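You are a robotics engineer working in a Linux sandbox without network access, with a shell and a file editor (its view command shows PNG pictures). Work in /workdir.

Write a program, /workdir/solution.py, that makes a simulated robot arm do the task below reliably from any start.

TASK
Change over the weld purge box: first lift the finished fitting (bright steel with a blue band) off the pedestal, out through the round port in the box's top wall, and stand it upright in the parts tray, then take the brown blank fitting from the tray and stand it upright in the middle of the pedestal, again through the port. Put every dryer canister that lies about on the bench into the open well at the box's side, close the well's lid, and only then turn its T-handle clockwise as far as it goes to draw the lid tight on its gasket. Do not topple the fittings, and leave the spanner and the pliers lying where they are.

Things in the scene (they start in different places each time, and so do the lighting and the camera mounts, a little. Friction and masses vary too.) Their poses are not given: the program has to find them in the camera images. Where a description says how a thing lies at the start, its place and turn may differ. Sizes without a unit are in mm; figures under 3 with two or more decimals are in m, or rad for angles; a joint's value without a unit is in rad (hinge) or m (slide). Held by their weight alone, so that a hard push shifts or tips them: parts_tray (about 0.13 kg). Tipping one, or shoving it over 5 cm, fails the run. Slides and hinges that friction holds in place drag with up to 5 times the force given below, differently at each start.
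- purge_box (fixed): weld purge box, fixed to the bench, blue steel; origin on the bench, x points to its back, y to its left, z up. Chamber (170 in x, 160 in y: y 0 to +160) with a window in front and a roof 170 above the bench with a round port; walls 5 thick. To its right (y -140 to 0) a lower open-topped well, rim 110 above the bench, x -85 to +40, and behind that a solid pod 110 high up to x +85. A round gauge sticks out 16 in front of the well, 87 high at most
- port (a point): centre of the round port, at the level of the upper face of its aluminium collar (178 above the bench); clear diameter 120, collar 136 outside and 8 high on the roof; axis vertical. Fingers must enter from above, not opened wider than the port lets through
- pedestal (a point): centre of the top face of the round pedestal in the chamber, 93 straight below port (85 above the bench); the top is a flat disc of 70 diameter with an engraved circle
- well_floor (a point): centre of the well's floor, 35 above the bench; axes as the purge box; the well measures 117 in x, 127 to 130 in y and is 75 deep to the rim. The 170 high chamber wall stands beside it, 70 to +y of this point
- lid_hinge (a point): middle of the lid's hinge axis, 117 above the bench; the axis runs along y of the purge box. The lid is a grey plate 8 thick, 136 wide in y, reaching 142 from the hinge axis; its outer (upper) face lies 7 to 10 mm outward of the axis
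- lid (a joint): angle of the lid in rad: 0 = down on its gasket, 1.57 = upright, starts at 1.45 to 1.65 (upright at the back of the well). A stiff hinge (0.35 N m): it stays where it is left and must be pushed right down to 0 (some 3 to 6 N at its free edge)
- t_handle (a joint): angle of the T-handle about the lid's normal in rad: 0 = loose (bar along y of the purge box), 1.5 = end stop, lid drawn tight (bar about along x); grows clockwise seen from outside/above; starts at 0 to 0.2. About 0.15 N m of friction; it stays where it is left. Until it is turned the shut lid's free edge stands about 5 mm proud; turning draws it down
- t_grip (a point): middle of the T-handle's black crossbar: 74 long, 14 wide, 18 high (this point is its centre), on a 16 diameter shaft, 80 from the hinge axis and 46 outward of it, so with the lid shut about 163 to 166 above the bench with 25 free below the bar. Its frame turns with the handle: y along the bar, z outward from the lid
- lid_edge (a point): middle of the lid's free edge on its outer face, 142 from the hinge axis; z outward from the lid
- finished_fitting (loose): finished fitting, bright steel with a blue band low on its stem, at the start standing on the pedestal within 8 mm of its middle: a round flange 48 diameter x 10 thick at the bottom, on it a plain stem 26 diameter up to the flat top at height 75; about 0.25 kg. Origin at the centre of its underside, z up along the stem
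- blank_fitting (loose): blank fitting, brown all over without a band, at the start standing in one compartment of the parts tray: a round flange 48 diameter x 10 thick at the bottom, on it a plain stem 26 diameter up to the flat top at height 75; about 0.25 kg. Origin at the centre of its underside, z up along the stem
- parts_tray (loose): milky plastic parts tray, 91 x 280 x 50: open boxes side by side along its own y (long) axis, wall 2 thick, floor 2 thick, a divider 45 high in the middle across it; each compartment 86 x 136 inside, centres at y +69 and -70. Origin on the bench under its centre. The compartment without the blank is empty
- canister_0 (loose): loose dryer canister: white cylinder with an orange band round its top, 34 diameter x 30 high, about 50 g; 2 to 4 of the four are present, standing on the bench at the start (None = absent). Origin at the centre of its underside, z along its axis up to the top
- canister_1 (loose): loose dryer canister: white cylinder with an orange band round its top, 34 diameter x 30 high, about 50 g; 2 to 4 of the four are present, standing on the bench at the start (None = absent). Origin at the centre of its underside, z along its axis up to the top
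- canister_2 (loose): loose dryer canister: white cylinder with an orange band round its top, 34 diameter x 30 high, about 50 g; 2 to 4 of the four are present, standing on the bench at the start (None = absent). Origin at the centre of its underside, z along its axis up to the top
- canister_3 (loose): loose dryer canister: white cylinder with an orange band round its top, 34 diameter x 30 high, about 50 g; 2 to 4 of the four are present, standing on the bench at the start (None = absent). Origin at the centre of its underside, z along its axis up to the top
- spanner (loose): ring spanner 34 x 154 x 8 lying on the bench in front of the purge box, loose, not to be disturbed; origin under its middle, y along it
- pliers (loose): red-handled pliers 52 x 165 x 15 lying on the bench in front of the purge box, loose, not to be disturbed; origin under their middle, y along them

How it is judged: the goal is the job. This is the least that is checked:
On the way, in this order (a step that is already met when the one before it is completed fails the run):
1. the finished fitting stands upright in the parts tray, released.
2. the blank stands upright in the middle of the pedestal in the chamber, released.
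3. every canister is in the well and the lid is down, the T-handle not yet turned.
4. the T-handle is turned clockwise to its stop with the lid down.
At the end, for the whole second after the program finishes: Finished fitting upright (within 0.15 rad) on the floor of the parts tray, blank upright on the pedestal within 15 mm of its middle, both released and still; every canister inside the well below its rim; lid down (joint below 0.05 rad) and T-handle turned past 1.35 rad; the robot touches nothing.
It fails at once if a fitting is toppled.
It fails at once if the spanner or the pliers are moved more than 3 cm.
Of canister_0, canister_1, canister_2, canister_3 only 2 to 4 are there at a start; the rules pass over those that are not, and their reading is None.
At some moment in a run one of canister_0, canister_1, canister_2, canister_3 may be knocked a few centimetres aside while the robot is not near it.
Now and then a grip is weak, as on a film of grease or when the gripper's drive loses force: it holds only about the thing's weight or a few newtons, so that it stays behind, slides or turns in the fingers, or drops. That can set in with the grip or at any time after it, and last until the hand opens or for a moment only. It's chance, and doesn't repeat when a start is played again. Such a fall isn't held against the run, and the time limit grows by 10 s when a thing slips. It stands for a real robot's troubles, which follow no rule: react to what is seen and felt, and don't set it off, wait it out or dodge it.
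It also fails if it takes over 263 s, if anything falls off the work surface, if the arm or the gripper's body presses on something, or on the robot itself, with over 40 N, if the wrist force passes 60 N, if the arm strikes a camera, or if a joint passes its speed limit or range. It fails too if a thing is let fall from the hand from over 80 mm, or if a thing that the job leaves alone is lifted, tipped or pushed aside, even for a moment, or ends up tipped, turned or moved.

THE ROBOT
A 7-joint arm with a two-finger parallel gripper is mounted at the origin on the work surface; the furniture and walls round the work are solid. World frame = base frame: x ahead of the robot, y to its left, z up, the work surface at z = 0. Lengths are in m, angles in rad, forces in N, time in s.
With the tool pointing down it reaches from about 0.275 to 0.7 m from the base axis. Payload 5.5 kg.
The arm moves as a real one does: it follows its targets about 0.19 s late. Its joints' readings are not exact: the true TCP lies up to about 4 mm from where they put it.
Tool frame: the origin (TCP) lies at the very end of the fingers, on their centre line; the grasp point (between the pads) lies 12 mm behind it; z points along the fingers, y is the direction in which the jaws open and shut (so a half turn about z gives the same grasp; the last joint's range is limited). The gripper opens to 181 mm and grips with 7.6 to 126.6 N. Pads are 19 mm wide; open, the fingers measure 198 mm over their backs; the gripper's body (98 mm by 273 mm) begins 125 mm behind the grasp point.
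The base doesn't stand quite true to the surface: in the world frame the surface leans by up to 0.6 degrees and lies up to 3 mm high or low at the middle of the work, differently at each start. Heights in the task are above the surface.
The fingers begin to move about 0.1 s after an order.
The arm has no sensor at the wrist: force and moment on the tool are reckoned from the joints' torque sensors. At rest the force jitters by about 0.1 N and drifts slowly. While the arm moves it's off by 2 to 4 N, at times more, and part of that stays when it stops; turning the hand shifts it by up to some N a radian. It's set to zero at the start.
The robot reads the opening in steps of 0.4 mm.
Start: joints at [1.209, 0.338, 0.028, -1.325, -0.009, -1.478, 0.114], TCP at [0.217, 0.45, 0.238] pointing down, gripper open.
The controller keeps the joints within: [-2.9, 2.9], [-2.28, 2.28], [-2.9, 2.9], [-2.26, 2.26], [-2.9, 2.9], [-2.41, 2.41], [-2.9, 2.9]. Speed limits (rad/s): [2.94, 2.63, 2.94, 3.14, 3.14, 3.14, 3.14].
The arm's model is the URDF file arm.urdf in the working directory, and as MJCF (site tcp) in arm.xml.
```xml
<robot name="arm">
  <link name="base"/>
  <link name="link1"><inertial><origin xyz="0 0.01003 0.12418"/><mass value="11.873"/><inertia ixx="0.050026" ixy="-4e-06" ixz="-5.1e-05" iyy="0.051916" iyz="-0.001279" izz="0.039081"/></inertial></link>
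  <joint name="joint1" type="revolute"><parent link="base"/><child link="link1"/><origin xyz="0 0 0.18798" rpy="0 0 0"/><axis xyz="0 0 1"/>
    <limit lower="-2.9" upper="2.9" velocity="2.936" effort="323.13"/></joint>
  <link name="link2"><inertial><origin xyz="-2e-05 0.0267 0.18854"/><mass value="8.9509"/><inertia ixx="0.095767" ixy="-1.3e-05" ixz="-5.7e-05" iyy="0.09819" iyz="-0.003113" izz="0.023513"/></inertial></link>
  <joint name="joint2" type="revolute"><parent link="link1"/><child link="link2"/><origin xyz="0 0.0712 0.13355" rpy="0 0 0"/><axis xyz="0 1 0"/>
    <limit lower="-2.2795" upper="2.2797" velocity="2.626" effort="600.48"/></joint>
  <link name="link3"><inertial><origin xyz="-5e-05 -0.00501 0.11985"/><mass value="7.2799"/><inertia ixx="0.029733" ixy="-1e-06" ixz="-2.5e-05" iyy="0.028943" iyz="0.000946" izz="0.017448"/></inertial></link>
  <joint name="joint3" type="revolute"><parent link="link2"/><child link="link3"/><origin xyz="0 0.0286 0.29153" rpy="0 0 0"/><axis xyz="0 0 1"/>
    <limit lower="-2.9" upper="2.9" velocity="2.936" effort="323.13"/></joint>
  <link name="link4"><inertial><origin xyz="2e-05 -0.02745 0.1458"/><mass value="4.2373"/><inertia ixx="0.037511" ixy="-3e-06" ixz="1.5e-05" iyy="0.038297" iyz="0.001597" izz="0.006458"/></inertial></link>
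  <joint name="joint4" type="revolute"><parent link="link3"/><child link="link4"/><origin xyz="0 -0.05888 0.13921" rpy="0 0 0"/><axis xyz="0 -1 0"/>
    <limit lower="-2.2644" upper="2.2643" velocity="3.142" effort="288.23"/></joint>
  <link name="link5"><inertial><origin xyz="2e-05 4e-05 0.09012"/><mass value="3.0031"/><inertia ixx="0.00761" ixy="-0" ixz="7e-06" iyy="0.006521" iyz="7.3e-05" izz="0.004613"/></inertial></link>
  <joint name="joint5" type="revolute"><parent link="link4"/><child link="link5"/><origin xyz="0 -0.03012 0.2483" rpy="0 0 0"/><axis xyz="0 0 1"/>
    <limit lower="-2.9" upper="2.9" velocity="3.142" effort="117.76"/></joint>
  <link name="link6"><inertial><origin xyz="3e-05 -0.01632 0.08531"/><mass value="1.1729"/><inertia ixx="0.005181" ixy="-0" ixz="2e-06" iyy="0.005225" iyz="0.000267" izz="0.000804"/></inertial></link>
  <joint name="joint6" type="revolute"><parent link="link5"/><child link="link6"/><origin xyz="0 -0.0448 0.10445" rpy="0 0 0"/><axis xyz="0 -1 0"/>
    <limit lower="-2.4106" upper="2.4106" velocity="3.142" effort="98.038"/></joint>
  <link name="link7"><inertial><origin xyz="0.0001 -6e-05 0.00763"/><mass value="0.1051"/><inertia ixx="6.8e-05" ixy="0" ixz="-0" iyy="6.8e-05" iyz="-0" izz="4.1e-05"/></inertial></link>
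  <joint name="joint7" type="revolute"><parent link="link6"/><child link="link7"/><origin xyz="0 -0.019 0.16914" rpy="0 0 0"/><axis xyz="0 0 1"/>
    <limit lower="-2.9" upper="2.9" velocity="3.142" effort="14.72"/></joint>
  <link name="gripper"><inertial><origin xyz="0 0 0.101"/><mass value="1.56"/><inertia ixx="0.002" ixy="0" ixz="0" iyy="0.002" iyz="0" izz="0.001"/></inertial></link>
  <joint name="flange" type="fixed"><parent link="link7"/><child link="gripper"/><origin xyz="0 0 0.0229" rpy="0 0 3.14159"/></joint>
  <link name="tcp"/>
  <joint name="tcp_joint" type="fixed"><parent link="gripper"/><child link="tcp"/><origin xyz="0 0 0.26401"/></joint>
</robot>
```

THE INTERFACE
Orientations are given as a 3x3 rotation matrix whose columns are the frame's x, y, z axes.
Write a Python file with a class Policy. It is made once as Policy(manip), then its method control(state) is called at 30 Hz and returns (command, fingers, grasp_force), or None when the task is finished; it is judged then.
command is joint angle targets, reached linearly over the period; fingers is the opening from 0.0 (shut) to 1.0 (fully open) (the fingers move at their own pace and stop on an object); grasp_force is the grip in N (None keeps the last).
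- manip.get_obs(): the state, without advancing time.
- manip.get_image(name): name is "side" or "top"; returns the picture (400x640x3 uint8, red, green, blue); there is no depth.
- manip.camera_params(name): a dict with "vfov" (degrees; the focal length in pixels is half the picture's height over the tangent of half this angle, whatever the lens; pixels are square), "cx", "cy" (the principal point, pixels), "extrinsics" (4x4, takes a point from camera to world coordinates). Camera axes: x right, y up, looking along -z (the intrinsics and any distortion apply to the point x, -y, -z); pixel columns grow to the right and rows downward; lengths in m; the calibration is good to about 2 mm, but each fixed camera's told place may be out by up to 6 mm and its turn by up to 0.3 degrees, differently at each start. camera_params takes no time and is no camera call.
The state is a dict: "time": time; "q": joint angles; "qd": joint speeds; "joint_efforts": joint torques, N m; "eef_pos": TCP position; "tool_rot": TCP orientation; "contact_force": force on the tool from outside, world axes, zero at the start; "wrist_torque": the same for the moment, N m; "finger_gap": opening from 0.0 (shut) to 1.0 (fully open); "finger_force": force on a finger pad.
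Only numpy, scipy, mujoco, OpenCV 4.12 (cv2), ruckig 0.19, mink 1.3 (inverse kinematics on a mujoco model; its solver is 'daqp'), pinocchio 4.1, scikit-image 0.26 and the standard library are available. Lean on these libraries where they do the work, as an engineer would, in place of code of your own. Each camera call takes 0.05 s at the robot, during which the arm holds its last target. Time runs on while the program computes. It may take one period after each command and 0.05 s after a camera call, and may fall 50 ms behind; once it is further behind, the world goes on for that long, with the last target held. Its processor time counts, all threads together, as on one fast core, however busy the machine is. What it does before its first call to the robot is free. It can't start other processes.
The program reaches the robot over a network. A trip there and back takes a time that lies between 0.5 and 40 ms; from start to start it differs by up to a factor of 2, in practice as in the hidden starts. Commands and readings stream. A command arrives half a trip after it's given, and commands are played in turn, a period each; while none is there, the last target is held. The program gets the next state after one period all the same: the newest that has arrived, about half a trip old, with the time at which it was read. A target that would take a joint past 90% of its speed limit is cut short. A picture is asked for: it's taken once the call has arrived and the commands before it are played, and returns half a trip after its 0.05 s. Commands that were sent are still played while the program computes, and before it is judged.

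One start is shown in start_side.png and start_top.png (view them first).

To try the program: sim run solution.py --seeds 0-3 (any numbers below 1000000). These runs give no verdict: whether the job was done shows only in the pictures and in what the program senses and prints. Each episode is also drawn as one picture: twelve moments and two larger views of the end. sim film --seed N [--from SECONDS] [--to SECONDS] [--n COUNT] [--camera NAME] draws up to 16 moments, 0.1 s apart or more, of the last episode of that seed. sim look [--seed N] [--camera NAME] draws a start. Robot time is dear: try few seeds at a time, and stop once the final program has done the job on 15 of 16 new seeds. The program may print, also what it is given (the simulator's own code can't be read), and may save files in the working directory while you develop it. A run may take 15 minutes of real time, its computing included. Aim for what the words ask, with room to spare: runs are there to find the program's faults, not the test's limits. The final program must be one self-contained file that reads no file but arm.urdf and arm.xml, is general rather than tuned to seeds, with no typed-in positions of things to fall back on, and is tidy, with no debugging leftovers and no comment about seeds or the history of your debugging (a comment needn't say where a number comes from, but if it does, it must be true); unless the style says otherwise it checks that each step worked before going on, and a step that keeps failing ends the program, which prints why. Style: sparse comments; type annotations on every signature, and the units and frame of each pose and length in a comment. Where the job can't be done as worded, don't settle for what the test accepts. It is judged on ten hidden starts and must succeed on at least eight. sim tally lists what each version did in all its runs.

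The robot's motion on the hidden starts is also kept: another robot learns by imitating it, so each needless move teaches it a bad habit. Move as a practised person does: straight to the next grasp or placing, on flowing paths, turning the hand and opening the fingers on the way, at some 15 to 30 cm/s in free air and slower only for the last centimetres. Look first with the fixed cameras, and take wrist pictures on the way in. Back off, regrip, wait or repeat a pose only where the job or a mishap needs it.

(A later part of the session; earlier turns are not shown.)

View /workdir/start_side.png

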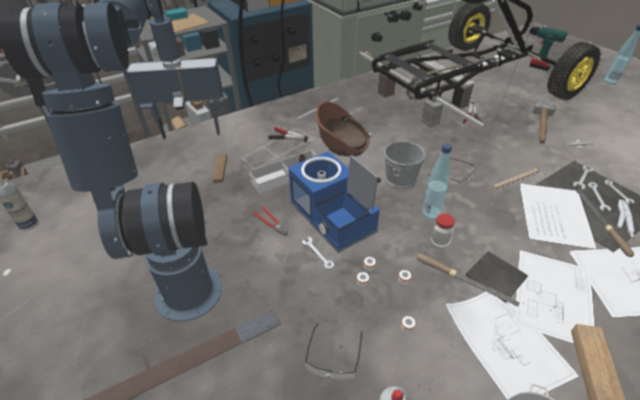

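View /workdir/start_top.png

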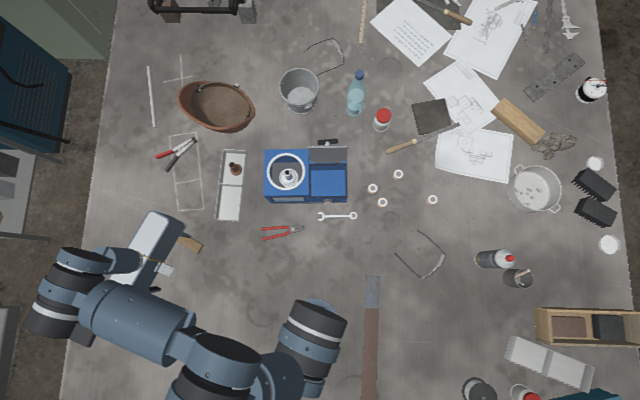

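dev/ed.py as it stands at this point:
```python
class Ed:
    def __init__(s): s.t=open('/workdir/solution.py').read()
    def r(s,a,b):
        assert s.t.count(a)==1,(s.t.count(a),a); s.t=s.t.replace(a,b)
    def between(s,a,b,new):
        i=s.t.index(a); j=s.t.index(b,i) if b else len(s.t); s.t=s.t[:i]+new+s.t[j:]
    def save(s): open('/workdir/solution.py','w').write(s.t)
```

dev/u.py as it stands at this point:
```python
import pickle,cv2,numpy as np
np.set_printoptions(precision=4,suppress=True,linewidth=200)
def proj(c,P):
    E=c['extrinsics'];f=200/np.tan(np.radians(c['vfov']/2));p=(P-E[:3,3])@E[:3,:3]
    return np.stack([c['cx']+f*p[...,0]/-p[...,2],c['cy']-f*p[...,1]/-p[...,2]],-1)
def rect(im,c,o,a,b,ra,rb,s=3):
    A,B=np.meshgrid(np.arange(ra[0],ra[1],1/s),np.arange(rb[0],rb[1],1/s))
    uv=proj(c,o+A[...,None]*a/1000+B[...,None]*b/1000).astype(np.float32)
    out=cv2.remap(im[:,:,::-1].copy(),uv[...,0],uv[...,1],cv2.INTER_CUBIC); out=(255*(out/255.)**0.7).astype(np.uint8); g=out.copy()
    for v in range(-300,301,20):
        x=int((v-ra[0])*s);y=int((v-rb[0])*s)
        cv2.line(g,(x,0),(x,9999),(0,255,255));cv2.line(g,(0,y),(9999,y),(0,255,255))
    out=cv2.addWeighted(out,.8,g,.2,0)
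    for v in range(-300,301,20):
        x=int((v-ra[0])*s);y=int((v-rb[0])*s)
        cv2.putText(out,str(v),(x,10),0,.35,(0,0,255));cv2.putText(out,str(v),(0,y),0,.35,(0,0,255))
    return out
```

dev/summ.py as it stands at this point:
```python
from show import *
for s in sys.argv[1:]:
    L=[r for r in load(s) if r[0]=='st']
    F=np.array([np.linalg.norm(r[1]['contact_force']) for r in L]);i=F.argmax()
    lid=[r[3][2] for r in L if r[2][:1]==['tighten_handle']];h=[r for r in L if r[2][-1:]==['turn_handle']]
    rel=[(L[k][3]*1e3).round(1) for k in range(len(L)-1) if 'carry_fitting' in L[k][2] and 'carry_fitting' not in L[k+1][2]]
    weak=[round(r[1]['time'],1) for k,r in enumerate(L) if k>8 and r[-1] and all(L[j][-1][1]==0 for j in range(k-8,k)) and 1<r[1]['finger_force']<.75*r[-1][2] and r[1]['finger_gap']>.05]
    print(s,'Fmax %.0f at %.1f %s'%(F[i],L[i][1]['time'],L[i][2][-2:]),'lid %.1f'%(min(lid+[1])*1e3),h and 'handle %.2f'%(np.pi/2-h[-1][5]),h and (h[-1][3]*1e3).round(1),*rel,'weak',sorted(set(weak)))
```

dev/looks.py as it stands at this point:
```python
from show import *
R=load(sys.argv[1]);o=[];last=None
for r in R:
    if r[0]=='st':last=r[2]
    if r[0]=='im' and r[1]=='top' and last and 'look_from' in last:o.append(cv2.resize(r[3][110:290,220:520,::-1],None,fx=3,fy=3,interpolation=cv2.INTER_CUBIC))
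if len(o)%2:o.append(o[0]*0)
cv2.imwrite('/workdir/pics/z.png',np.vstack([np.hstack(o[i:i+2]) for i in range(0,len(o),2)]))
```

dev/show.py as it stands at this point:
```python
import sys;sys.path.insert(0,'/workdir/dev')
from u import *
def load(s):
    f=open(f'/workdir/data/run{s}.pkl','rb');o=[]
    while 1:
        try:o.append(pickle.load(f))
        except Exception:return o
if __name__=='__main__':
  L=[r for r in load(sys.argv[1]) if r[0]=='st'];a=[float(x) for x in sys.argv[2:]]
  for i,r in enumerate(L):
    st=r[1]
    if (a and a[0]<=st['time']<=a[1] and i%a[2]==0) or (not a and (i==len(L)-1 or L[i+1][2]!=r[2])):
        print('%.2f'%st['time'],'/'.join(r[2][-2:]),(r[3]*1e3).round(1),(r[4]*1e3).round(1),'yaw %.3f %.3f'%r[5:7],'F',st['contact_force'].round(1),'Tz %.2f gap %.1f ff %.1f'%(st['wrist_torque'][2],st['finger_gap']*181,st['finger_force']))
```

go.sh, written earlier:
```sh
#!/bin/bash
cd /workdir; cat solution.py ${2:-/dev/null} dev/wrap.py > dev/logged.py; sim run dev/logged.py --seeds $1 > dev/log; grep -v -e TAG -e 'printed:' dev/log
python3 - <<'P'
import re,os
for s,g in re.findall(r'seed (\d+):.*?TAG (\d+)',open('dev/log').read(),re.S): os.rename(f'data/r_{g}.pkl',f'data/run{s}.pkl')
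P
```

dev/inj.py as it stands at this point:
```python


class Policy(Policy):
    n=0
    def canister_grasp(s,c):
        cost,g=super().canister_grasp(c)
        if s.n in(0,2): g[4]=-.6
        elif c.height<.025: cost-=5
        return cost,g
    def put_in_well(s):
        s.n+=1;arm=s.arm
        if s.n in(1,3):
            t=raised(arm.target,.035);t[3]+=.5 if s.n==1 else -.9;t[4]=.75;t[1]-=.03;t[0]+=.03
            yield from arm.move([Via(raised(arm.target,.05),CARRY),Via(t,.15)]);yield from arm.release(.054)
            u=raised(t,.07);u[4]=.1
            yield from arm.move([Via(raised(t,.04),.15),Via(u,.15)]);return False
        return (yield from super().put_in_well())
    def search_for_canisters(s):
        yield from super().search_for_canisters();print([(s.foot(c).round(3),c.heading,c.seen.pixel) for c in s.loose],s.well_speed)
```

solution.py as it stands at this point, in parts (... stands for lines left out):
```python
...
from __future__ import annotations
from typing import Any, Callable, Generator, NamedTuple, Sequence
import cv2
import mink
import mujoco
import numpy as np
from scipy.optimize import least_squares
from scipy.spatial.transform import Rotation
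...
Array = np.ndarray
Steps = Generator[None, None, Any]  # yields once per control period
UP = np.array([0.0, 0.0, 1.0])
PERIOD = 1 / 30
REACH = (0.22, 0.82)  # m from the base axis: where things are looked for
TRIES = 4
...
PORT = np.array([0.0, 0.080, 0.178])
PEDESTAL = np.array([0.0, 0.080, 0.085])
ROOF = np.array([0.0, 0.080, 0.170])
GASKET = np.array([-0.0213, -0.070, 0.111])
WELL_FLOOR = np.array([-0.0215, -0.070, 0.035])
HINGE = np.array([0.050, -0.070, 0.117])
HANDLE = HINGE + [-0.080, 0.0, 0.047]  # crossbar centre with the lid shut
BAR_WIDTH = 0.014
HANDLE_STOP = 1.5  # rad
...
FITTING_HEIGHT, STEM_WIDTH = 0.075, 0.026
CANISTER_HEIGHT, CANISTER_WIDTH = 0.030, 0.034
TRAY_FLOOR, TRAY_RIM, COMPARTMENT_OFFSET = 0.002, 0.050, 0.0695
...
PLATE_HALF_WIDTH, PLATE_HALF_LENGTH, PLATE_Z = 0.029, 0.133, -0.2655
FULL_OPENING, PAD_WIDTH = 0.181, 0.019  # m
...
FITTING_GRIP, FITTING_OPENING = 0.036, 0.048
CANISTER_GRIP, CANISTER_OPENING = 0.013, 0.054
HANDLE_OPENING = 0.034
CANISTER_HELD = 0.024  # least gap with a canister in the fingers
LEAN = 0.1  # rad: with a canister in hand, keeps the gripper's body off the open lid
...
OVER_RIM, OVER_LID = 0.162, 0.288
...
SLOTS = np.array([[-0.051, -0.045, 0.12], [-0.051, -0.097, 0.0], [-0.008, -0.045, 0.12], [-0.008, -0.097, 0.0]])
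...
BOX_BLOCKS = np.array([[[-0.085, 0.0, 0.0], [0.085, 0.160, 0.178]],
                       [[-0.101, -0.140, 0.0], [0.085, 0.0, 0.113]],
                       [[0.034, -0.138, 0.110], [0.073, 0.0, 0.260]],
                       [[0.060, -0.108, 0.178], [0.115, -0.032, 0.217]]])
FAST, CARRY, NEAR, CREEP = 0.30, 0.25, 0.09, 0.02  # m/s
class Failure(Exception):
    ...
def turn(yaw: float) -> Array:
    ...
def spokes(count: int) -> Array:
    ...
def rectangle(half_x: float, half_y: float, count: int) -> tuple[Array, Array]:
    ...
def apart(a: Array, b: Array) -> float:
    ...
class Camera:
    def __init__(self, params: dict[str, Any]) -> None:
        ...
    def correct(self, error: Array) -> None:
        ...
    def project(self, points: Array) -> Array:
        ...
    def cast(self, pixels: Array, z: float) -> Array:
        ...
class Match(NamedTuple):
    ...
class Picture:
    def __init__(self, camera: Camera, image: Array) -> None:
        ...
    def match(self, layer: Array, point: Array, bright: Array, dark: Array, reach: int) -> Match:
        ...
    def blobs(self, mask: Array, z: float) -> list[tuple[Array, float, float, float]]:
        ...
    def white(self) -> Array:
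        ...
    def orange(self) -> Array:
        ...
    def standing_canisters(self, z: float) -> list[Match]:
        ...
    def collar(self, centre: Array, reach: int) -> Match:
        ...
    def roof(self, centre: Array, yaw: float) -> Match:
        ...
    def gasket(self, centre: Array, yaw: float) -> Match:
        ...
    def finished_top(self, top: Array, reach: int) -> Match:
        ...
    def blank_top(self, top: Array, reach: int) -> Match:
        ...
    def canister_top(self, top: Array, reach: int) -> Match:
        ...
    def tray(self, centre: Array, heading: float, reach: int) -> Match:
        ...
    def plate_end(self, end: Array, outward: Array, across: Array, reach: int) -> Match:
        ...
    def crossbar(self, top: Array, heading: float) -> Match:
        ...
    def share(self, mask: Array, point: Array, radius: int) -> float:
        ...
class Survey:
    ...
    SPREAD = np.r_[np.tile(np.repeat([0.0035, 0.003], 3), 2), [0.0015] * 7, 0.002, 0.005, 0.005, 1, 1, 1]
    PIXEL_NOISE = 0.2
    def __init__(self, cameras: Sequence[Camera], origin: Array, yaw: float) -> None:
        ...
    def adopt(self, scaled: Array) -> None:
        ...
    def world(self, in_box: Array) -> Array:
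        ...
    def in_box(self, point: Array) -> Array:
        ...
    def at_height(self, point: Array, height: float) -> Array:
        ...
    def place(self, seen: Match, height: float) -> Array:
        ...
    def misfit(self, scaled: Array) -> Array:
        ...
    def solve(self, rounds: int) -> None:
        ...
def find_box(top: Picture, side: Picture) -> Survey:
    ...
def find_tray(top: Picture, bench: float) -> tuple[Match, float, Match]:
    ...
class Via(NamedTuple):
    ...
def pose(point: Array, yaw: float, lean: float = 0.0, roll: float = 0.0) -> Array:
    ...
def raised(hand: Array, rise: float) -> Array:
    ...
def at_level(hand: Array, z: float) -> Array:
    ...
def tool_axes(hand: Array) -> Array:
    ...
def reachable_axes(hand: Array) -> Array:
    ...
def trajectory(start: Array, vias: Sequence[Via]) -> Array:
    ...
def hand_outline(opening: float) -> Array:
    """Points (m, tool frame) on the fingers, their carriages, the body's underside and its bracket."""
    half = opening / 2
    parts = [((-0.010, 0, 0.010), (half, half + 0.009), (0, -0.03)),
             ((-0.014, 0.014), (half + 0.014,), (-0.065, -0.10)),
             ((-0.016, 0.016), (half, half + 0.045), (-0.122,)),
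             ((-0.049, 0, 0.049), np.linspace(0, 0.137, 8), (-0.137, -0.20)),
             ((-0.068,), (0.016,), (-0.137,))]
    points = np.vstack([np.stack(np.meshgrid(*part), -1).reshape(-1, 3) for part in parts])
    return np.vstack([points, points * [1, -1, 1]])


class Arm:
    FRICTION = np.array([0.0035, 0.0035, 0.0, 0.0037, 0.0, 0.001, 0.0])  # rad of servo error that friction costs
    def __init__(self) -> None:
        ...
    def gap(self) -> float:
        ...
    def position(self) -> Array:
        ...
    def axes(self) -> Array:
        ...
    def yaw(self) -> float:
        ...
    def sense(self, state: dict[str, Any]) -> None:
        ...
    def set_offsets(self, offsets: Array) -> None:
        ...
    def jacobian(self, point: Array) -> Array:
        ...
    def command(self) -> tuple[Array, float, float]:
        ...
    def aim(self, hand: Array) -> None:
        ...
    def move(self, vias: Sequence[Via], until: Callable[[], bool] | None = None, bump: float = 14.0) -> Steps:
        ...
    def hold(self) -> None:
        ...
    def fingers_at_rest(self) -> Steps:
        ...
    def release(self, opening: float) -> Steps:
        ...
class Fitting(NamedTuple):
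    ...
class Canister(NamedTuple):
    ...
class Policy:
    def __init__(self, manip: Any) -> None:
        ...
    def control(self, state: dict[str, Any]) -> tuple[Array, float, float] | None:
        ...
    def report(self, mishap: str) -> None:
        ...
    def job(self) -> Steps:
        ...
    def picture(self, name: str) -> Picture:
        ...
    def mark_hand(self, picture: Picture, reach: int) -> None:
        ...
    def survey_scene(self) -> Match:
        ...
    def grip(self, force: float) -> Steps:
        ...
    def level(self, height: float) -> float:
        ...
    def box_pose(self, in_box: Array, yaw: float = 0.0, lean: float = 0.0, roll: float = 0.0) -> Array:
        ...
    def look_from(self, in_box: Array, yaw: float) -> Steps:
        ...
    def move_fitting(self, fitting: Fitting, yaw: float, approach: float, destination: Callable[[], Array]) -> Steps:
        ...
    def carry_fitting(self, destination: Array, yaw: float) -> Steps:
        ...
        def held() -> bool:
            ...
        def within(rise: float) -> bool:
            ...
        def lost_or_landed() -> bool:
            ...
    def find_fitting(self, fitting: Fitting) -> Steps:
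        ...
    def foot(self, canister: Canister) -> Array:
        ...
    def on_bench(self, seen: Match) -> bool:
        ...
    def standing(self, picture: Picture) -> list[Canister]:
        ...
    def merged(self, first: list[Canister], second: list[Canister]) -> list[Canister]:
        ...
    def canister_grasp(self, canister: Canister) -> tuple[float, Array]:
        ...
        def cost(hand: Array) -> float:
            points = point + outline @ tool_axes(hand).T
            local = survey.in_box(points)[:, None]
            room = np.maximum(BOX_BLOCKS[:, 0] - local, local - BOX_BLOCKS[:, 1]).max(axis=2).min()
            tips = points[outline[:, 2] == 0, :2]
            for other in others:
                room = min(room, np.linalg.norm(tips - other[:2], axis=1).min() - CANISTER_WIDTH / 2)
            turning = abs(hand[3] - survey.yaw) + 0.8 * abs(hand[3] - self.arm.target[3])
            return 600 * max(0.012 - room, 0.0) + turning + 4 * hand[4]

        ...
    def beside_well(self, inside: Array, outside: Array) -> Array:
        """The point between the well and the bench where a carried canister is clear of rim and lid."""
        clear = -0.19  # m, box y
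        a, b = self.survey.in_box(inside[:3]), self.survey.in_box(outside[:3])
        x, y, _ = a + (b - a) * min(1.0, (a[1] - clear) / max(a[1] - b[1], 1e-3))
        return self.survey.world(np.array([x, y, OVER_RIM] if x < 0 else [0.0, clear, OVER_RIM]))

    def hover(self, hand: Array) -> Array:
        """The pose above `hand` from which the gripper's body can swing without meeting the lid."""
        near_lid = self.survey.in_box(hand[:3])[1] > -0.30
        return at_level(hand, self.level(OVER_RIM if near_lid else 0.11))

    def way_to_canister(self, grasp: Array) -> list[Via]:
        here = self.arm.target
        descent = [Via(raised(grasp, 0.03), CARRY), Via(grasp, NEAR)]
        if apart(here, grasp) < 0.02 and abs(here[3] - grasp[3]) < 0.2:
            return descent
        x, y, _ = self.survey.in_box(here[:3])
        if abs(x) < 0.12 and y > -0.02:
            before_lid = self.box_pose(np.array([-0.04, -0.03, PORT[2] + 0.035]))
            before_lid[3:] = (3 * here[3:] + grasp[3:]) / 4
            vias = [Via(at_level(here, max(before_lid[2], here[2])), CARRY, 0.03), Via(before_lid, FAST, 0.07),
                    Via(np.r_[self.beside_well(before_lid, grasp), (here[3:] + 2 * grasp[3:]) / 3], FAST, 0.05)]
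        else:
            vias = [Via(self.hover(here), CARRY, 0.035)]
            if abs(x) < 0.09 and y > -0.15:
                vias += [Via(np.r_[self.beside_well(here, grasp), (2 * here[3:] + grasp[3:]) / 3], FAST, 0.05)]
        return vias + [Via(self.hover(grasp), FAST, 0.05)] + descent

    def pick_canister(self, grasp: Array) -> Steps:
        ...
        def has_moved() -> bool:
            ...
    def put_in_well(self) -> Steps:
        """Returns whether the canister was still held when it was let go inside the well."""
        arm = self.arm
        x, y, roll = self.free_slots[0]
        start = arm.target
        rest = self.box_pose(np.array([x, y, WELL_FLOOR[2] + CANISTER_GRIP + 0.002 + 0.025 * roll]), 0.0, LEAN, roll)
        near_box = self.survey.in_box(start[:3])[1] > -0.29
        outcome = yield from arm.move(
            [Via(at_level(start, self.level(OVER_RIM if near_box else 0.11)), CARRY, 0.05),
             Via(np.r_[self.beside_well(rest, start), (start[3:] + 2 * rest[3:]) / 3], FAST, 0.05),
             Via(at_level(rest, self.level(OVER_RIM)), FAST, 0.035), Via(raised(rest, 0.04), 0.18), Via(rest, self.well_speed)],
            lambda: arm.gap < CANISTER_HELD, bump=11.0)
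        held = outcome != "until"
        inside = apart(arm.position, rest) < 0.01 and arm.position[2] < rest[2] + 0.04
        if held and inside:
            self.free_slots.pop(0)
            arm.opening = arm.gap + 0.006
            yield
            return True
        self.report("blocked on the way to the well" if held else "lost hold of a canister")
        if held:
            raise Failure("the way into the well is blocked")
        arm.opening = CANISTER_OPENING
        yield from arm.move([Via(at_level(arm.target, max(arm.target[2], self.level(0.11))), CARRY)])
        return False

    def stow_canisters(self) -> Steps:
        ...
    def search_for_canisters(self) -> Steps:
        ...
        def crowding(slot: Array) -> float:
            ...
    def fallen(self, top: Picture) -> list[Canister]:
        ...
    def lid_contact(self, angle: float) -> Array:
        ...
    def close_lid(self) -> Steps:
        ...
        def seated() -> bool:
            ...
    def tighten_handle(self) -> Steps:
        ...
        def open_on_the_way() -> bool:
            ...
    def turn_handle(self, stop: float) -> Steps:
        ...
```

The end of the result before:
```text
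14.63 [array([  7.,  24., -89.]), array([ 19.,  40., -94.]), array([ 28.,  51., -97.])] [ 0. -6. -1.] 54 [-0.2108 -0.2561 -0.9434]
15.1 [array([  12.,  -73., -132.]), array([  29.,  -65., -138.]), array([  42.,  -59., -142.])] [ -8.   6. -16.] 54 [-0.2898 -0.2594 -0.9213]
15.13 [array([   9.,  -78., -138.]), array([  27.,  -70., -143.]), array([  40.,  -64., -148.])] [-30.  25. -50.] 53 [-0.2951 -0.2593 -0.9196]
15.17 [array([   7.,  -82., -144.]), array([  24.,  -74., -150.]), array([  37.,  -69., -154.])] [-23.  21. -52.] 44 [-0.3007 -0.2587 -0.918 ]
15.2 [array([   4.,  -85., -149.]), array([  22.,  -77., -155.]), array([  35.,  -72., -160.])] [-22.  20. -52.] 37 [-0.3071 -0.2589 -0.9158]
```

```bash
cd /workdir/dev; python3 - <<'E'
from ed import Ed
e=Ed()
e.r("((-0.016, 0.016), (half, half + 0.045)","((-0.026, 0.026), (half, half + 0.045)")
e.r("clear = -0.19  # m, box y","front, clear = -0.025, -0.20  # m, box x and y")
e.r("if x < 0 else [0.0, clear, OVER_RIM]","if x < front else [front, clear, OVER_RIM]")
e.r("points = point + outline @ tool_axes(hand).T","points = point + outline @ reachable_axes(hand).T")
e.save()
E
cat > sweep.py <<'E'
import sys,os;os.chdir('/workdir');sys.path.insert(0,'.');sys.path.insert(0,'dev')
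from u import *
from solution import *
d=pickle.load(open('data/s0.pkl','rb'))
class M:
    def camera_params(s,n):return d[n][1]
P=Policy(M());rng=np.random.default_rng(0)
B=np.vstack([[[[-.085,0,0],[.085,.16,.17]],[[-.068,.012,0],[.068,.148,.178]]],BOX_BLOCKS[2:],[[[-.085,-.14,0],[-.08,0,.113]],[[-.085,-.14,0],[.085,-.135,.113]],[[.037,-.14,0],[.085,0,.113]],[[-.085,-.005,0],[.085,0,.113]]]])
def pts(op,held):
    h=op/2;o=[hand_outline(op)]
    for z in np.linspace(0,.12,13):o.append([[a*(.0095+.045*z),b*(h+.008+.06*z),-z] for a in(-1,1) for b in(-1,1)])
    if held:o.append(spokes(12)*.017+[0,0,.014])
    return np.vstack(o)
def room(path,o):
    best=(1,)
    for h in path:
        l=P.survey.in_box(h[:3]+o@reachable_axes(h).T)[:,None];r=np.maximum(B[:,0]-l,l-B[:,1]).max(2);i,j=np.unravel_index(r.argmin(),r.shape)
        if r[i,j]<best[0]:best=(round(r[i,j],4),int(j),(o[i]*1e3).round().tolist(),(P.survey.in_box(h[:3])*1e3).round().tolist())
    return best
res=[]
for k in range(250):
    P.survey=sv=Survey(list(P.cameras.values()),np.array([rng.uniform(.44,.62),rng.uniform(-.04,.16),0]),rng.uniform(-.13,.13))
    c=sv.world(np.array([rng.uniform(-.2,.17),rng.uniform(-.36,-.16),.03]))
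    if c[0]>.68:continue
    cam=P.cameras['top'];can=Canister(Match(cam,cam.project(c),c,0,0),.03);P.loose=[can]
    slot=SLOTS[k%4];rest=P.box_pose(np.array([*slot[:2],.05+.025*slot[2]]),0,LEAN,slot[2])
    for name,st in(('port',P.box_pose(PEDESTAL+.036*UP,np.pi/2+rng.uniform(-.25,.25))),('well',rest)):
        P.arm.target=st;cost,g=P.canister_grasp(can);path=trajectory(st,P.way_to_canister(g));n=np.argmax(path[:,2]>.12) if name=='well' else np.argmax(path[:,2]>.195)
        res.append((room(path[n:],pts(.054,0)),name,k%4,sv.in_box(c)[:2].round(3).tolist(),(g[3:5]-[sv.yaw,0]).round(2).tolist()))
    P.arm.target=g;P.free_slots=[slot];got=[]
    def mv(v,*a,**k):got.append(v);yield
    P.arm.move=mv;next(P.put_in_well())
    res.append((room(trajectory(g,got[0]),pts(.034,1)),'carry',k%4,sv.in_box(c)[:2].round(3).tolist(),(g[3:5]-[sv.yaw,0]).round(2).tolist()))
res.sort(key=lambda r:r[0][0])
for n in('port','well','carry'):
    rr=[r for r in res if r[1]==n]
    for r in rr[:6]+rr[10:200:35]:print(r)
E
python3 sweep.py
```

```text
((np.float64(0.0029), 2, [49.0, -137.0, -137.0], [35.0, -281.0, 118.0]), 'port', 2, [0.051, -0.303], [0.0, 0.1])
((np.float64(0.0035), 2, [0.0, -137.0, -137.0], [59.0, -274.0, 124.0]), 'port', 0, [0.091, -0.301], [0.0, 0.1])
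((np.float64(0.0037), 2, [49.0, -137.0, -137.0], [44.0, -277.0, 123.0]), 'port', 2, [0.069, -0.304], [0.0, 0.1])
((np.float64(0.0038), 2, [49.0, -137.0, -137.0], [52.0, -282.0, 121.0]), 'port', 2, [0.075, -0.306], [0.0, 0.1])
((np.float64(0.0046), 2, [49.0, -137.0, -137.0], [47.0, -283.0, 121.0]), 'port', 1, [0.069, -0.308], [0.0, 0.1])
((np.float64(0.0064), 2, [49.0, -137.0, -137.0], [49.0, -280.0, 126.0]), 'port', 3, [0.081, -0.314], [0.0, 0.1])
((np.float64(0.0076), 2, [0.0, -137.0, -137.0], [82.0, -276.0, 131.0]), 'port', 2, [0.155, -0.327], [0.0, 0.1])
((np.float64(0.0135), 2, [49.0, -78.0, -137.0], [99.0, -179.0, 115.0]), 'port', 3, [0.1, -0.179], [1.4, 0.25])
((np.float64(0.0149), 2, [-12.0, 39.0, -60.0], [-18.0, 30.0, 213.0]), 'port', 1, [-0.158, -0.264], [0.0, 0.1])
((np.float64(0.0156), 2, [12.0, 39.0, -60.0], [-22.0, 19.0, 213.0]), 'port', 0, [-0.021, -0.238], [0.0, 0.1])
((np.float64(0.0161), 2, [-12.0, 39.0, -60.0], [-21.0, 23.0, 213.0]), 'port', 2, [-0.103, -0.332], [0.0, 0.1])
((np.float64(0.0166), 2, [-12.0, 39.0, -60.0], [-21.0, 23.0, 213.0]), 'port', 1, [-0.114, -0.2], [0.0, 0.1])
((np.float64(0.0041), 2, [0.0, -137.0, -137.0], [62.0, -276.0, 122.0]), 'well', 0, [0.091, -0.301], [0.0, 0.1])
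((np.float64(0.0042), 2, [49.0, -137.0, -137.0], [2.0, -277.0, 119.0]), 'well', 2, [0.01, -0.3], [0.0, 0.1])
((np.float64(0.005), 2, [0.0, -137.0, -137.0], [43.0, -273.0, 129.0]), 'well', 3, [0.081, -0.314], [0.0, 0.1])
((np.float64(0.0052), 2, [49.0, -137.0, -137.0], [32.0, -277.0, 121.0]), 'well', 2, [0.051, -0.303], [0.0, 0.1])
((np.float64(0.0055), 2, [0.0, -137.0, -137.0], [42.0, -277.0, 125.0]), 'well', 1, [0.069, -0.308], [0.0, 0.1])
((np.float64(0.0058), 2, [49.0, 78.0, -137.0], [-8.0, -45.0, 135.0]), 'well', 2, [0.129, -0.173], [1.57, 0.25])
((np.float64(0.0059), 2, [49.0, 78.0, -137.0], [-8.0, -45.0, 127.0]), 'well', 2, [0.091, -0.277], [-0.52, 0.1])
((np.float64(0.0059), 2, [49.0, 78.0, -137.0], [-8.0, -45.0, 127.0]), 'well', 2, [-0.11, -0.195], [0.0, 0.1])
((np.float64(0.0069), 2, [49.0, -39.0, -137.0], [-8.0, -97.0, 124.0]), 'well', 3, [-0.169, -0.244], [0.0, 0.1])
((np.float64(0.0078), 2, [49.0, -137.0, -137.0], [34.0, -283.0, 126.0]), 'well', 1, [0.06, -0.319], [0.0, 0.1])
((np.float64(0.0093), 0, [10.0, -36.0, 0.0], [-51.0, -45.0, 127.0]), 'well', 0, [-0.048, -0.181], [1.05, 0.1])
((np.float64(0.0096), 5, [-10.0, 36.0, 0.0], [-51.0, -97.0, 124.0]), 'well', 1, [-0.191, -0.327], [0.0, 0.1])
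((np.float64(-0.001), 2, [-49.0, -137.0, -137.0], [103.0, -274.0, 119.0]), 'carry', 1, [0.133, -0.292], [0.0, 0.1])
((np.float64(0.0011), 2, [0.0, -137.0, -137.0], [47.0, -275.0, 116.0]), 'carry', 1, [0.064, -0.293], [0.0, 0.1])
((np.float64(0.0019), 4, [17.0, 0.0, 14.0], [-81.0, -162.0, 14.0]), 'carry', 1, [-0.081, -0.162], [1.57, 0.25])
((np.float64(0.002), 2, [0.0, -137.0, -137.0], [85.0, -272.0, 123.0]), 'carry', 0, [0.121, -0.297], [0.0, 0.1])
((np.float64(0.0034), 1, [-49.0, -117.0, -137.0], [-8.0, -97.0, 50.0]), 'carry', 3, [-0.19, -0.335], [0.0, 0.1])
((np.float64(0.0034), 1, [-49.0, -137.0, -137.0], [-8.0, -97.0, 50.0]), 'carry', 3, [-0.075, -0.282], [0.0, 0.1])
((np.float64(0.0034), 1, [-49.0, -137.0, -137.0], [-8.0, -97.0, 50.0]), 'carry', 3, [-0.041, -0.262], [0.0, 0.1])
((np.float64(0.0034), 1, [-49.0, -117.0, -137.0], [-8.0, -97.0, 50.0]), 'carry', 3, [-0.065, -0.188], [0.7, 0.1])
((np.float64(0.0059), 2, [49.0, 78.0, -137.0], [-8.0, -45.0, 53.0]), 'carry', 2, [0.057, -0.243], [0.7, 0.1])
((np.float64(0.0059), 2, [49.0, 78.0, -137.0], [-8.0, -45.0, 53.0]), 'carry', 2, [-0.037, -0.279], [0.0, 0.1])
((np.float64(0.007), 5, [-14.0, 31.0, -65.0], [-51.0, -97.0, 56.0]), 'carry', 1, [0.062, -0.224], [0.7, 0.25])
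((np.float64(0.0083), 4, [-14.0, -31.0, -65.0], [-51.0, -45.0, 53.0]), 'carry', 0, [-0.003, -0.192], [0.52, 0.1])
```

```bash
cd /workdir/dev; python3 - <<'E'
from ed import Ed
e=Ed()
e.r("[1] > -0.30\n","[1] > -0.35\n")
e.r("Via(self.hover(grasp), FAST, 0.05)","Via(self.hover(grasp), FAST, 0.04)")
e.r("        near_box = self.survey.in_box(start[:3])[1] > -0.29\n","")
e.r("Via(at_level(start, self.level(OVER_RIM if near_box else 0.11)), CARRY, 0.05)","Via(self.hover(start), CARRY, 0.04)")
e.save()
E
python3 sweep.py | awk 'NR%12>=1 && NR%12<=4'; sed -i 's/if s.n in(0,2): g\[4\]=-.6/if s.n in(0,2): g[4]=-.6;cost+=50*g[0]/' inj.py; cd ..;  dev/go.sh 10 dev/inj.py; python3 dev/summ.py 10; python3 dev/looks.py 10
```

```text
((np.float64(0.0103), 2, [49.0, 117.0, -137.0], [-81.0, -162.0, 13.0]), 'port', 1, [-0.081, -0.162], [1.57, 0.25])
((np.float64(0.0113), 2, [0.0, -137.0, -137.0], [68.0, -281.0, 135.0]), 'port', 2, [0.152, -0.354], [0.0, 0.1])
((np.float64(0.0114), 2, [-49.0, -137.0, -137.0], [147.0, -286.0, 137.0]), 'port', 3, [0.149, -0.287], [0.0, 0.1])
((np.float64(0.0116), 2, [49.0, -137.0, -137.0], [76.0, -291.0, 131.0]), 'port', 2, [0.144, -0.352], [0.0, 0.1])
((np.float64(0.0058), 2, [49.0, 78.0, -137.0], [-8.0, -45.0, 135.0]), 'well', 2, [0.129, -0.173], [1.57, 0.25])
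((np.float64(0.0058), 2, [49.0, 78.0, -137.0], [-8.0, -46.0, 135.0]), 'well', 2, [0.06, -0.171], [1.4, 0.25])
((np.float64(0.0058), 2, [49.0, 78.0, -137.0], [-8.0, -46.0, 135.0]), 'well', 2, [0.092, -0.176], [1.4, 0.25])
((np.float64(0.0059), 2, [49.0, 78.0, -137.0], [-8.0, -45.0, 127.0]), 'well', 2, [0.07, -0.325], [0.0, 0.1])
((np.float64(0.0019), 4, [17.0, 0.0, 14.0], [-81.0, -162.0, 15.0]), 'carry', 1, [-0.081, -0.162], [1.57, 0.25])
((np.float64(0.0034), 1, [-49.0, -117.0, -137.0], [-8.0, -97.0, 50.0]), 'carry', 3, [-0.19, -0.335], [0.0, 0.1])
((np.float64(0.0034), 1, [-49.0, -137.0, -137.0], [-8.0, -97.0, 50.0]), 'carry', 3, [-0.075, -0.282], [0.0, 0.1])
((np.float64(0.0034), 1, [-49.0, -117.0, -137.0], [-8.0, -97.0, 50.0]), 'carry', 3, [0.149, -0.287], [0.0, 0.1])
seed 10: stopped at 48.13 s: the force at the wrist passed 60 N (48.13 s, 0.08 s of it while the program computed)
  peaks (forces smoothed over 0.04 s; joint_speed as a share of its limit): {'wrist_N': 119.68, 'joint_speed': 0.89}
    21.9 s: looking for a missing canister
    [(array([ 0.586, -0.21 ,  0.   ]), None, array([358.  , 169.46])), (array([ 0.418, -0.433,  0.001]), None, array([420.54, 204.22])), (array([ 0.439, -0.381,  0.001]), None, array([406.00363598, 200.93490105]))] 0.09
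    41.1 s: looking for a missing canister
    [(array([ 0.587, -0.211,  0.002]), None, array([357.92, 169.38])), (array([ 0.419, -0.424,  0.003]), None, array([417.52512941, 204.49391284]))] 0.09
    48.1 s: blocked on the way to a canister
seed 10 drawn, picture: /workdir/pics/film_31_10.png
1 run
10 Fmax 64 at 48.1 ['pick_canister', 'move'] lid 1000.0 [] [] [-195.6  323.4   40.2] [ -0.1  79.3 114.4] weak []
```

View /workdir/pics/z.png

```bash
cd /workdir/dev; python3 show.py 10 | grep -v "/grip "; python3 show.py 10 47.9 48.2 1; python3 - <<'E'
from show import *
R=load(10);o=[];c=R[0][1]
for r in R:
    if r[0]=='im' and (21<r[2]['time']<28.5 or r[2]['time']>40.5):
        u,v=proj(c[r[1]],np.array([.43,-.4,.02])).astype(int);a=cv2.resize(r[3][v-25:v+25,u-25:u+25,::-1],None,fx=7,fy=7,interpolation=cv2.INTER_NEAREST);cv2.putText(a,'%s %.1f'%(r[1],r[2]['time']),(3,20),0,.6,(0,255,255));o.append(a)
        if r[1]=='top' and 43<r[2]['time']<46:print(r[3][199:211,411:425,0]);print(r[3][199:211,411:425,2])
while len(o)%5:o.append(o[0]*0)
cv2.imwrite('/workdir/pics/z2.png',np.vstack([np.hstack(o[i:i+5]) for i in range(0,len(o),5)]))
E
```

View /workdir/pics/z2.png

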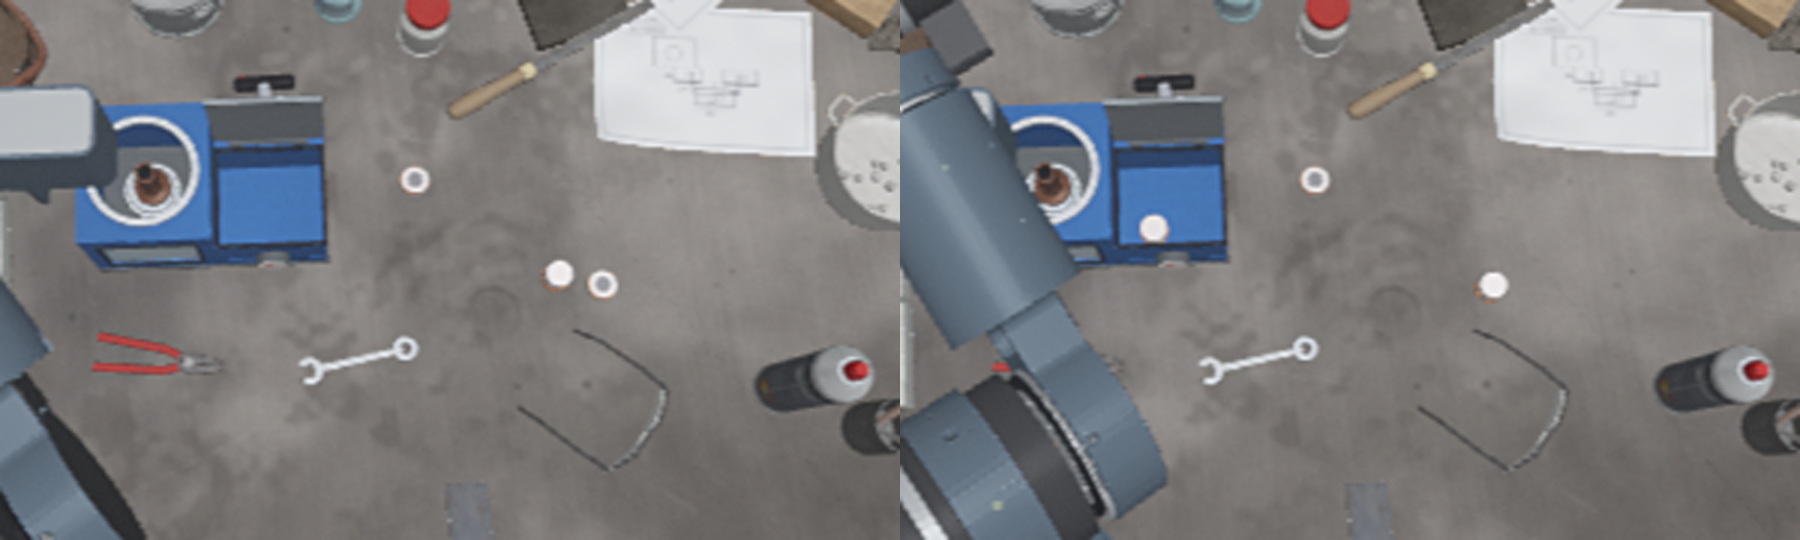

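```text
3.02 move_fitting/move [ -0.6  75.3 123.2] [  0.4  76.4 121. ] yaw 1.619 1.619 F [-0.9 -0.8 -0.6] Tz -0.21 gap 48.2 ff 0.0
3.42 grip/fingers_at_rest [ -0.6  75.2 120.9] [ -0.8  76.  121.1] yaw 1.616 1.618 F [-0.6 -0.6  3.9] Tz -0.19 gap 25.4 ff 25.0
6.78 carry_fitting/move [-195.6  323.4   40.2] [-194.1  322.5   35.2] yaw 1.622 1.618 F [-1.4 -1.2 -2.4] Tz -0.34 gap 25.8 ff 10.0
6.98 move_fitting/release [-194.8  323.5   38.9] [-195.3  323.5   39.7] yaw 1.619 1.618 F [-0.3 -0.9  0.2] Tz -0.23 gap 29.2 ff 0.0
8.85 move_fitting/move [-64.7 327.2  37.4] [-64.4 329.2  38. ] yaw 1.615 1.618 F [-1.9 -1.3  0.1] Tz -0.41 gap 48.2 ff 0.0
9.24 grip/fingers_at_rest [-63.9 328.7  37.5] [-64.2 329.8  38.1] yaw 1.617 1.618 F [-1.4 -3.   4.2] Tz -0.49 gap 25.4 ff 25.0
12.81 carry_fitting/move [ -0.1  79.3 114.4] [ -0.  80. 111.] yaw 1.618 1.618 F [-0.6 -1.5  1.9] Tz -0.19 gap 25.8 ff 10.0
13.01 move_fitting/release [  0.1  79.2 113. ] [ -0.   79.2 113.8] yaw 1.618 1.618 F [-0.3 -1.5  1.2] Tz -0.27 gap 29.2 ff 0.0
16.68 pick_canister/move [-159.8 -386.6   14.2] [-158.  -385.9   13. ] yaw -0.003 0.000 F [0.5 1.5 0.3] Tz -0.00 gap 53.9 ff 0.0
17.07 grip/fingers_at_rest [-158.8 -384.1   11.6] [-158.2 -384.    12. ] yaw -0.003 -0.000 F [-0.   0.9  4.6] Tz 0.06 gap 33.0 ff 12.0
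19.84 put_in_well/move [-124.2 -411.6   49.5] [-125.8 -411.4   47.1] yaw 0.507 0.500 F [ 0.2  1.2 -0.3] Tz -0.08 gap 33.0 ff 12.0
20.04 put_in_well/release [-124.1 -410.2   48.1] [-125.8 -411.4   47.1] yaw 0.506 0.500 F [0.2 1.2 0. ] Tz -0.03 gap 36.4 ff 0.0
21.74 put_in_well/move [-125.4 -411.8  119.2] [-126.  -411.6  117.1] yaw 0.499 0.500 F [0.8 0.9 0.1] Tz 0.08 gap 53.9 ff 0.0
25.52 look_from/move [-59.1 197.7 289.4] [-60. 200. 288.] yaw -0.002 -0.000 F [ 1.6  1.3 -0.6] Tz 0.04 gap 53.9 ff 0.0
29.12 pick_canister/move [-118.9 -440.3   12.7] [-117.5 -442.1   13. ] yaw 0.524 0.524 F [ 0.2  0.5 -0.7] Tz 0.02 gap 53.9 ff 0.0
29.50 grip/fingers_at_rest [-116.6 -442.    11.7] [-116.4 -442.6   12.3] yaw 0.524 0.524 F [ 0.1  0.4 -0.1] Tz -0.00 gap 33.0 ff 12.0
32.43 put_in_well/move [-52.  -44.8  55.2] [-51. -45.  53.] yaw 0.000 0.000 F [ 0.1  1.6 -1.7] Tz -0.19 gap 33.0 ff 12.0
32.47 put_in_well/put_in_well [-52.2 -44.7  53.9] [-51. -45.  53.] yaw 0.000 0.000 F [ 0.   1.9 -1.3] Tz -0.24 gap 33.0 ff 12.0
35.83 pick_canister/move [-135.4 -497.3   14. ] [-134.  -495.7   13. ] yaw -0.055 0.000 F [0.9 1.5 0.5] Tz 0.01 gap 53.9 ff 0.0
36.21 grip/fingers_at_rest [-134.2 -496.1   12.5] [-133.8 -495.5   12.4] yaw -0.055 0.000 F [0.7 1.3 2.4] Tz 0.04 gap 33.4 ff 11.9
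39.08 put_in_well/move [-100.8 -521.3   48.2] [-101.5 -523.    47.4] yaw -0.894 -0.900 F [3.1 0.5 0. ] Tz -0.28 gap 33.4 ff 11.8
39.27 put_in_well/release [-102.4 -522.4   49.2] [-101.5 -523.    47.4] yaw -0.906 -0.900 F [3.1 0.4 0.8] Tz -0.21 gap 36.8 ff 0.0
40.88 put_in_well/move [-101.4 -524.3  115.5] [-101.7 -523.3  117.4] yaw -0.903 -0.900 F [ 2.5  0.5 -0.4] Tz -0.19 gap 53.9 ff 0.0
44.80 look_from/move [-61.1 198.2 288.9] [-60. 200. 288.] yaw 0.001 -0.000 F [2.1 2.7 0.6] Tz 0.06 gap 53.9 ff 0.0
48.11 pick_canister/move [-192.4 -460.5   33.9] [-192.4 -460.5   35.2] yaw -0.400 0.000 F [ 16.6 -18.7  58.5] Tz -0.81 gap 53.9 ff 40.1
47.91 pick_canister/move [-166.5 -494.7   92.5] [-133.3 -486.2   41.8] yaw -0.363 0.000 F [ 5.9 -6.8  6.3] Tz -0.33 gap 53.9 ff 0.0
47.94 pick_canister/move [-159.5 -497.7   92.1] [-133.3 -486.2   38.8] yaw -0.370 0.000 F [ 6.5 -6.7  8.2] Tz -0.39 gap 53.9 ff 0.0
47.98 pick_canister/move [-157.9 -492.7   85.8] [-133.3 -486.2   35.8] yaw -0.373 0.000 F [10.5 -0.5  9.1] Tz -0.43 gap 53.9 ff 0.0
48.01 pick_canister/move [-162.9 -485.    74.3] [-133.3 -486.2   32.8] yaw -0.377 0.000 F [ 5.8 -0.7  3.8] Tz -0.05 gap 53.9 ff 0.0
48.04 pick_canister/move [-171.7 -475.7   60.4] [-133.3 -486.2   29.8] yaw -0.383 0.000 F [5.  2.  1.5] Tz -0.06 gap 53.9 ff 0.0
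48.08 pick_canister/move [-182.6 -467.1   46.1] [-133.3 -486.2   26.8] yaw -0.391 0.000 F [ 2.2  3.3 -2.2] Tz -0.19 gap 53.9 ff 0.0
48.11 pick_canister/move [-192.4 -460.5   33.9] [-192.4 -460.5   35.2] yaw -0.400 0.000 F [ 16.6 -18.7  58.5] Tz -0.81 gap 53.9 ff 40.1
[[128 129 130 133 135 134 134 137 140 138 139 141 138 136]
 [127 128 128 127 139 146 145 153 154 142 137 139 139 137]
 [127 128 123 139 197 235 245 244 230 190 146 136 138 139]
 [126 123 132 205 238 242 241 241 242 233 194 145 139 140]
 [123 126 163 223 241 239 237 237 239 240 223 175 141 141]
 [127 147 194 231 240 237 236 237 238 240 231 191 144 141]
 [143 142 185 230 241 238 237 237 238 240 232 191 144 141]
 [123 126 143 215 241 240 238 238 239 241 220 170 142 141]
 [128 167 162 190 231 242 242 241 242 241 202 141 141 144]
 [123 148 142 128 168 219 240 243 232 193 147 139 142 144]
 [122 126 127 123 131 141 147 160 158 142 139 142 143 145]
 [123 126 129 130 150 161 148 136 136 137 140 144 144 144]]
[[121 121 123 125 127 126 126 128 131 129 130 133 131 129]
 [119 121 120 120 133 140 140 147 147 135 128 131 131 131]
 [120 120 115 134 194 233 242 241 226 185 138 129 130 133]
 [120 115 127 204 236 239 238 238 239 230 189 138 130 133]
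 [116 108 157 221 238 236 234 234 236 238 219 170 133 133]
 [103 111 184 229 237 234 233 234 235 236 228 186 135 133]
 [ 93 108 185 229 238 235 234 234 234 237 228 186 137 133]
 [ 94 100 140 215 239 237 235 235 237 238 217 165 134 134]
 [ 96  89 121 189 230 239 239 239 240 239 199 135 132 136]
 [114 102 106 125 169 219 240 242 231 190 141 129 133 137]
 [118 116 101  94 118 135 142 139 139 133 131 134 135 136]
 [117 120 121 109  96  90  87 109 127 129 131 135 136 136]]
```

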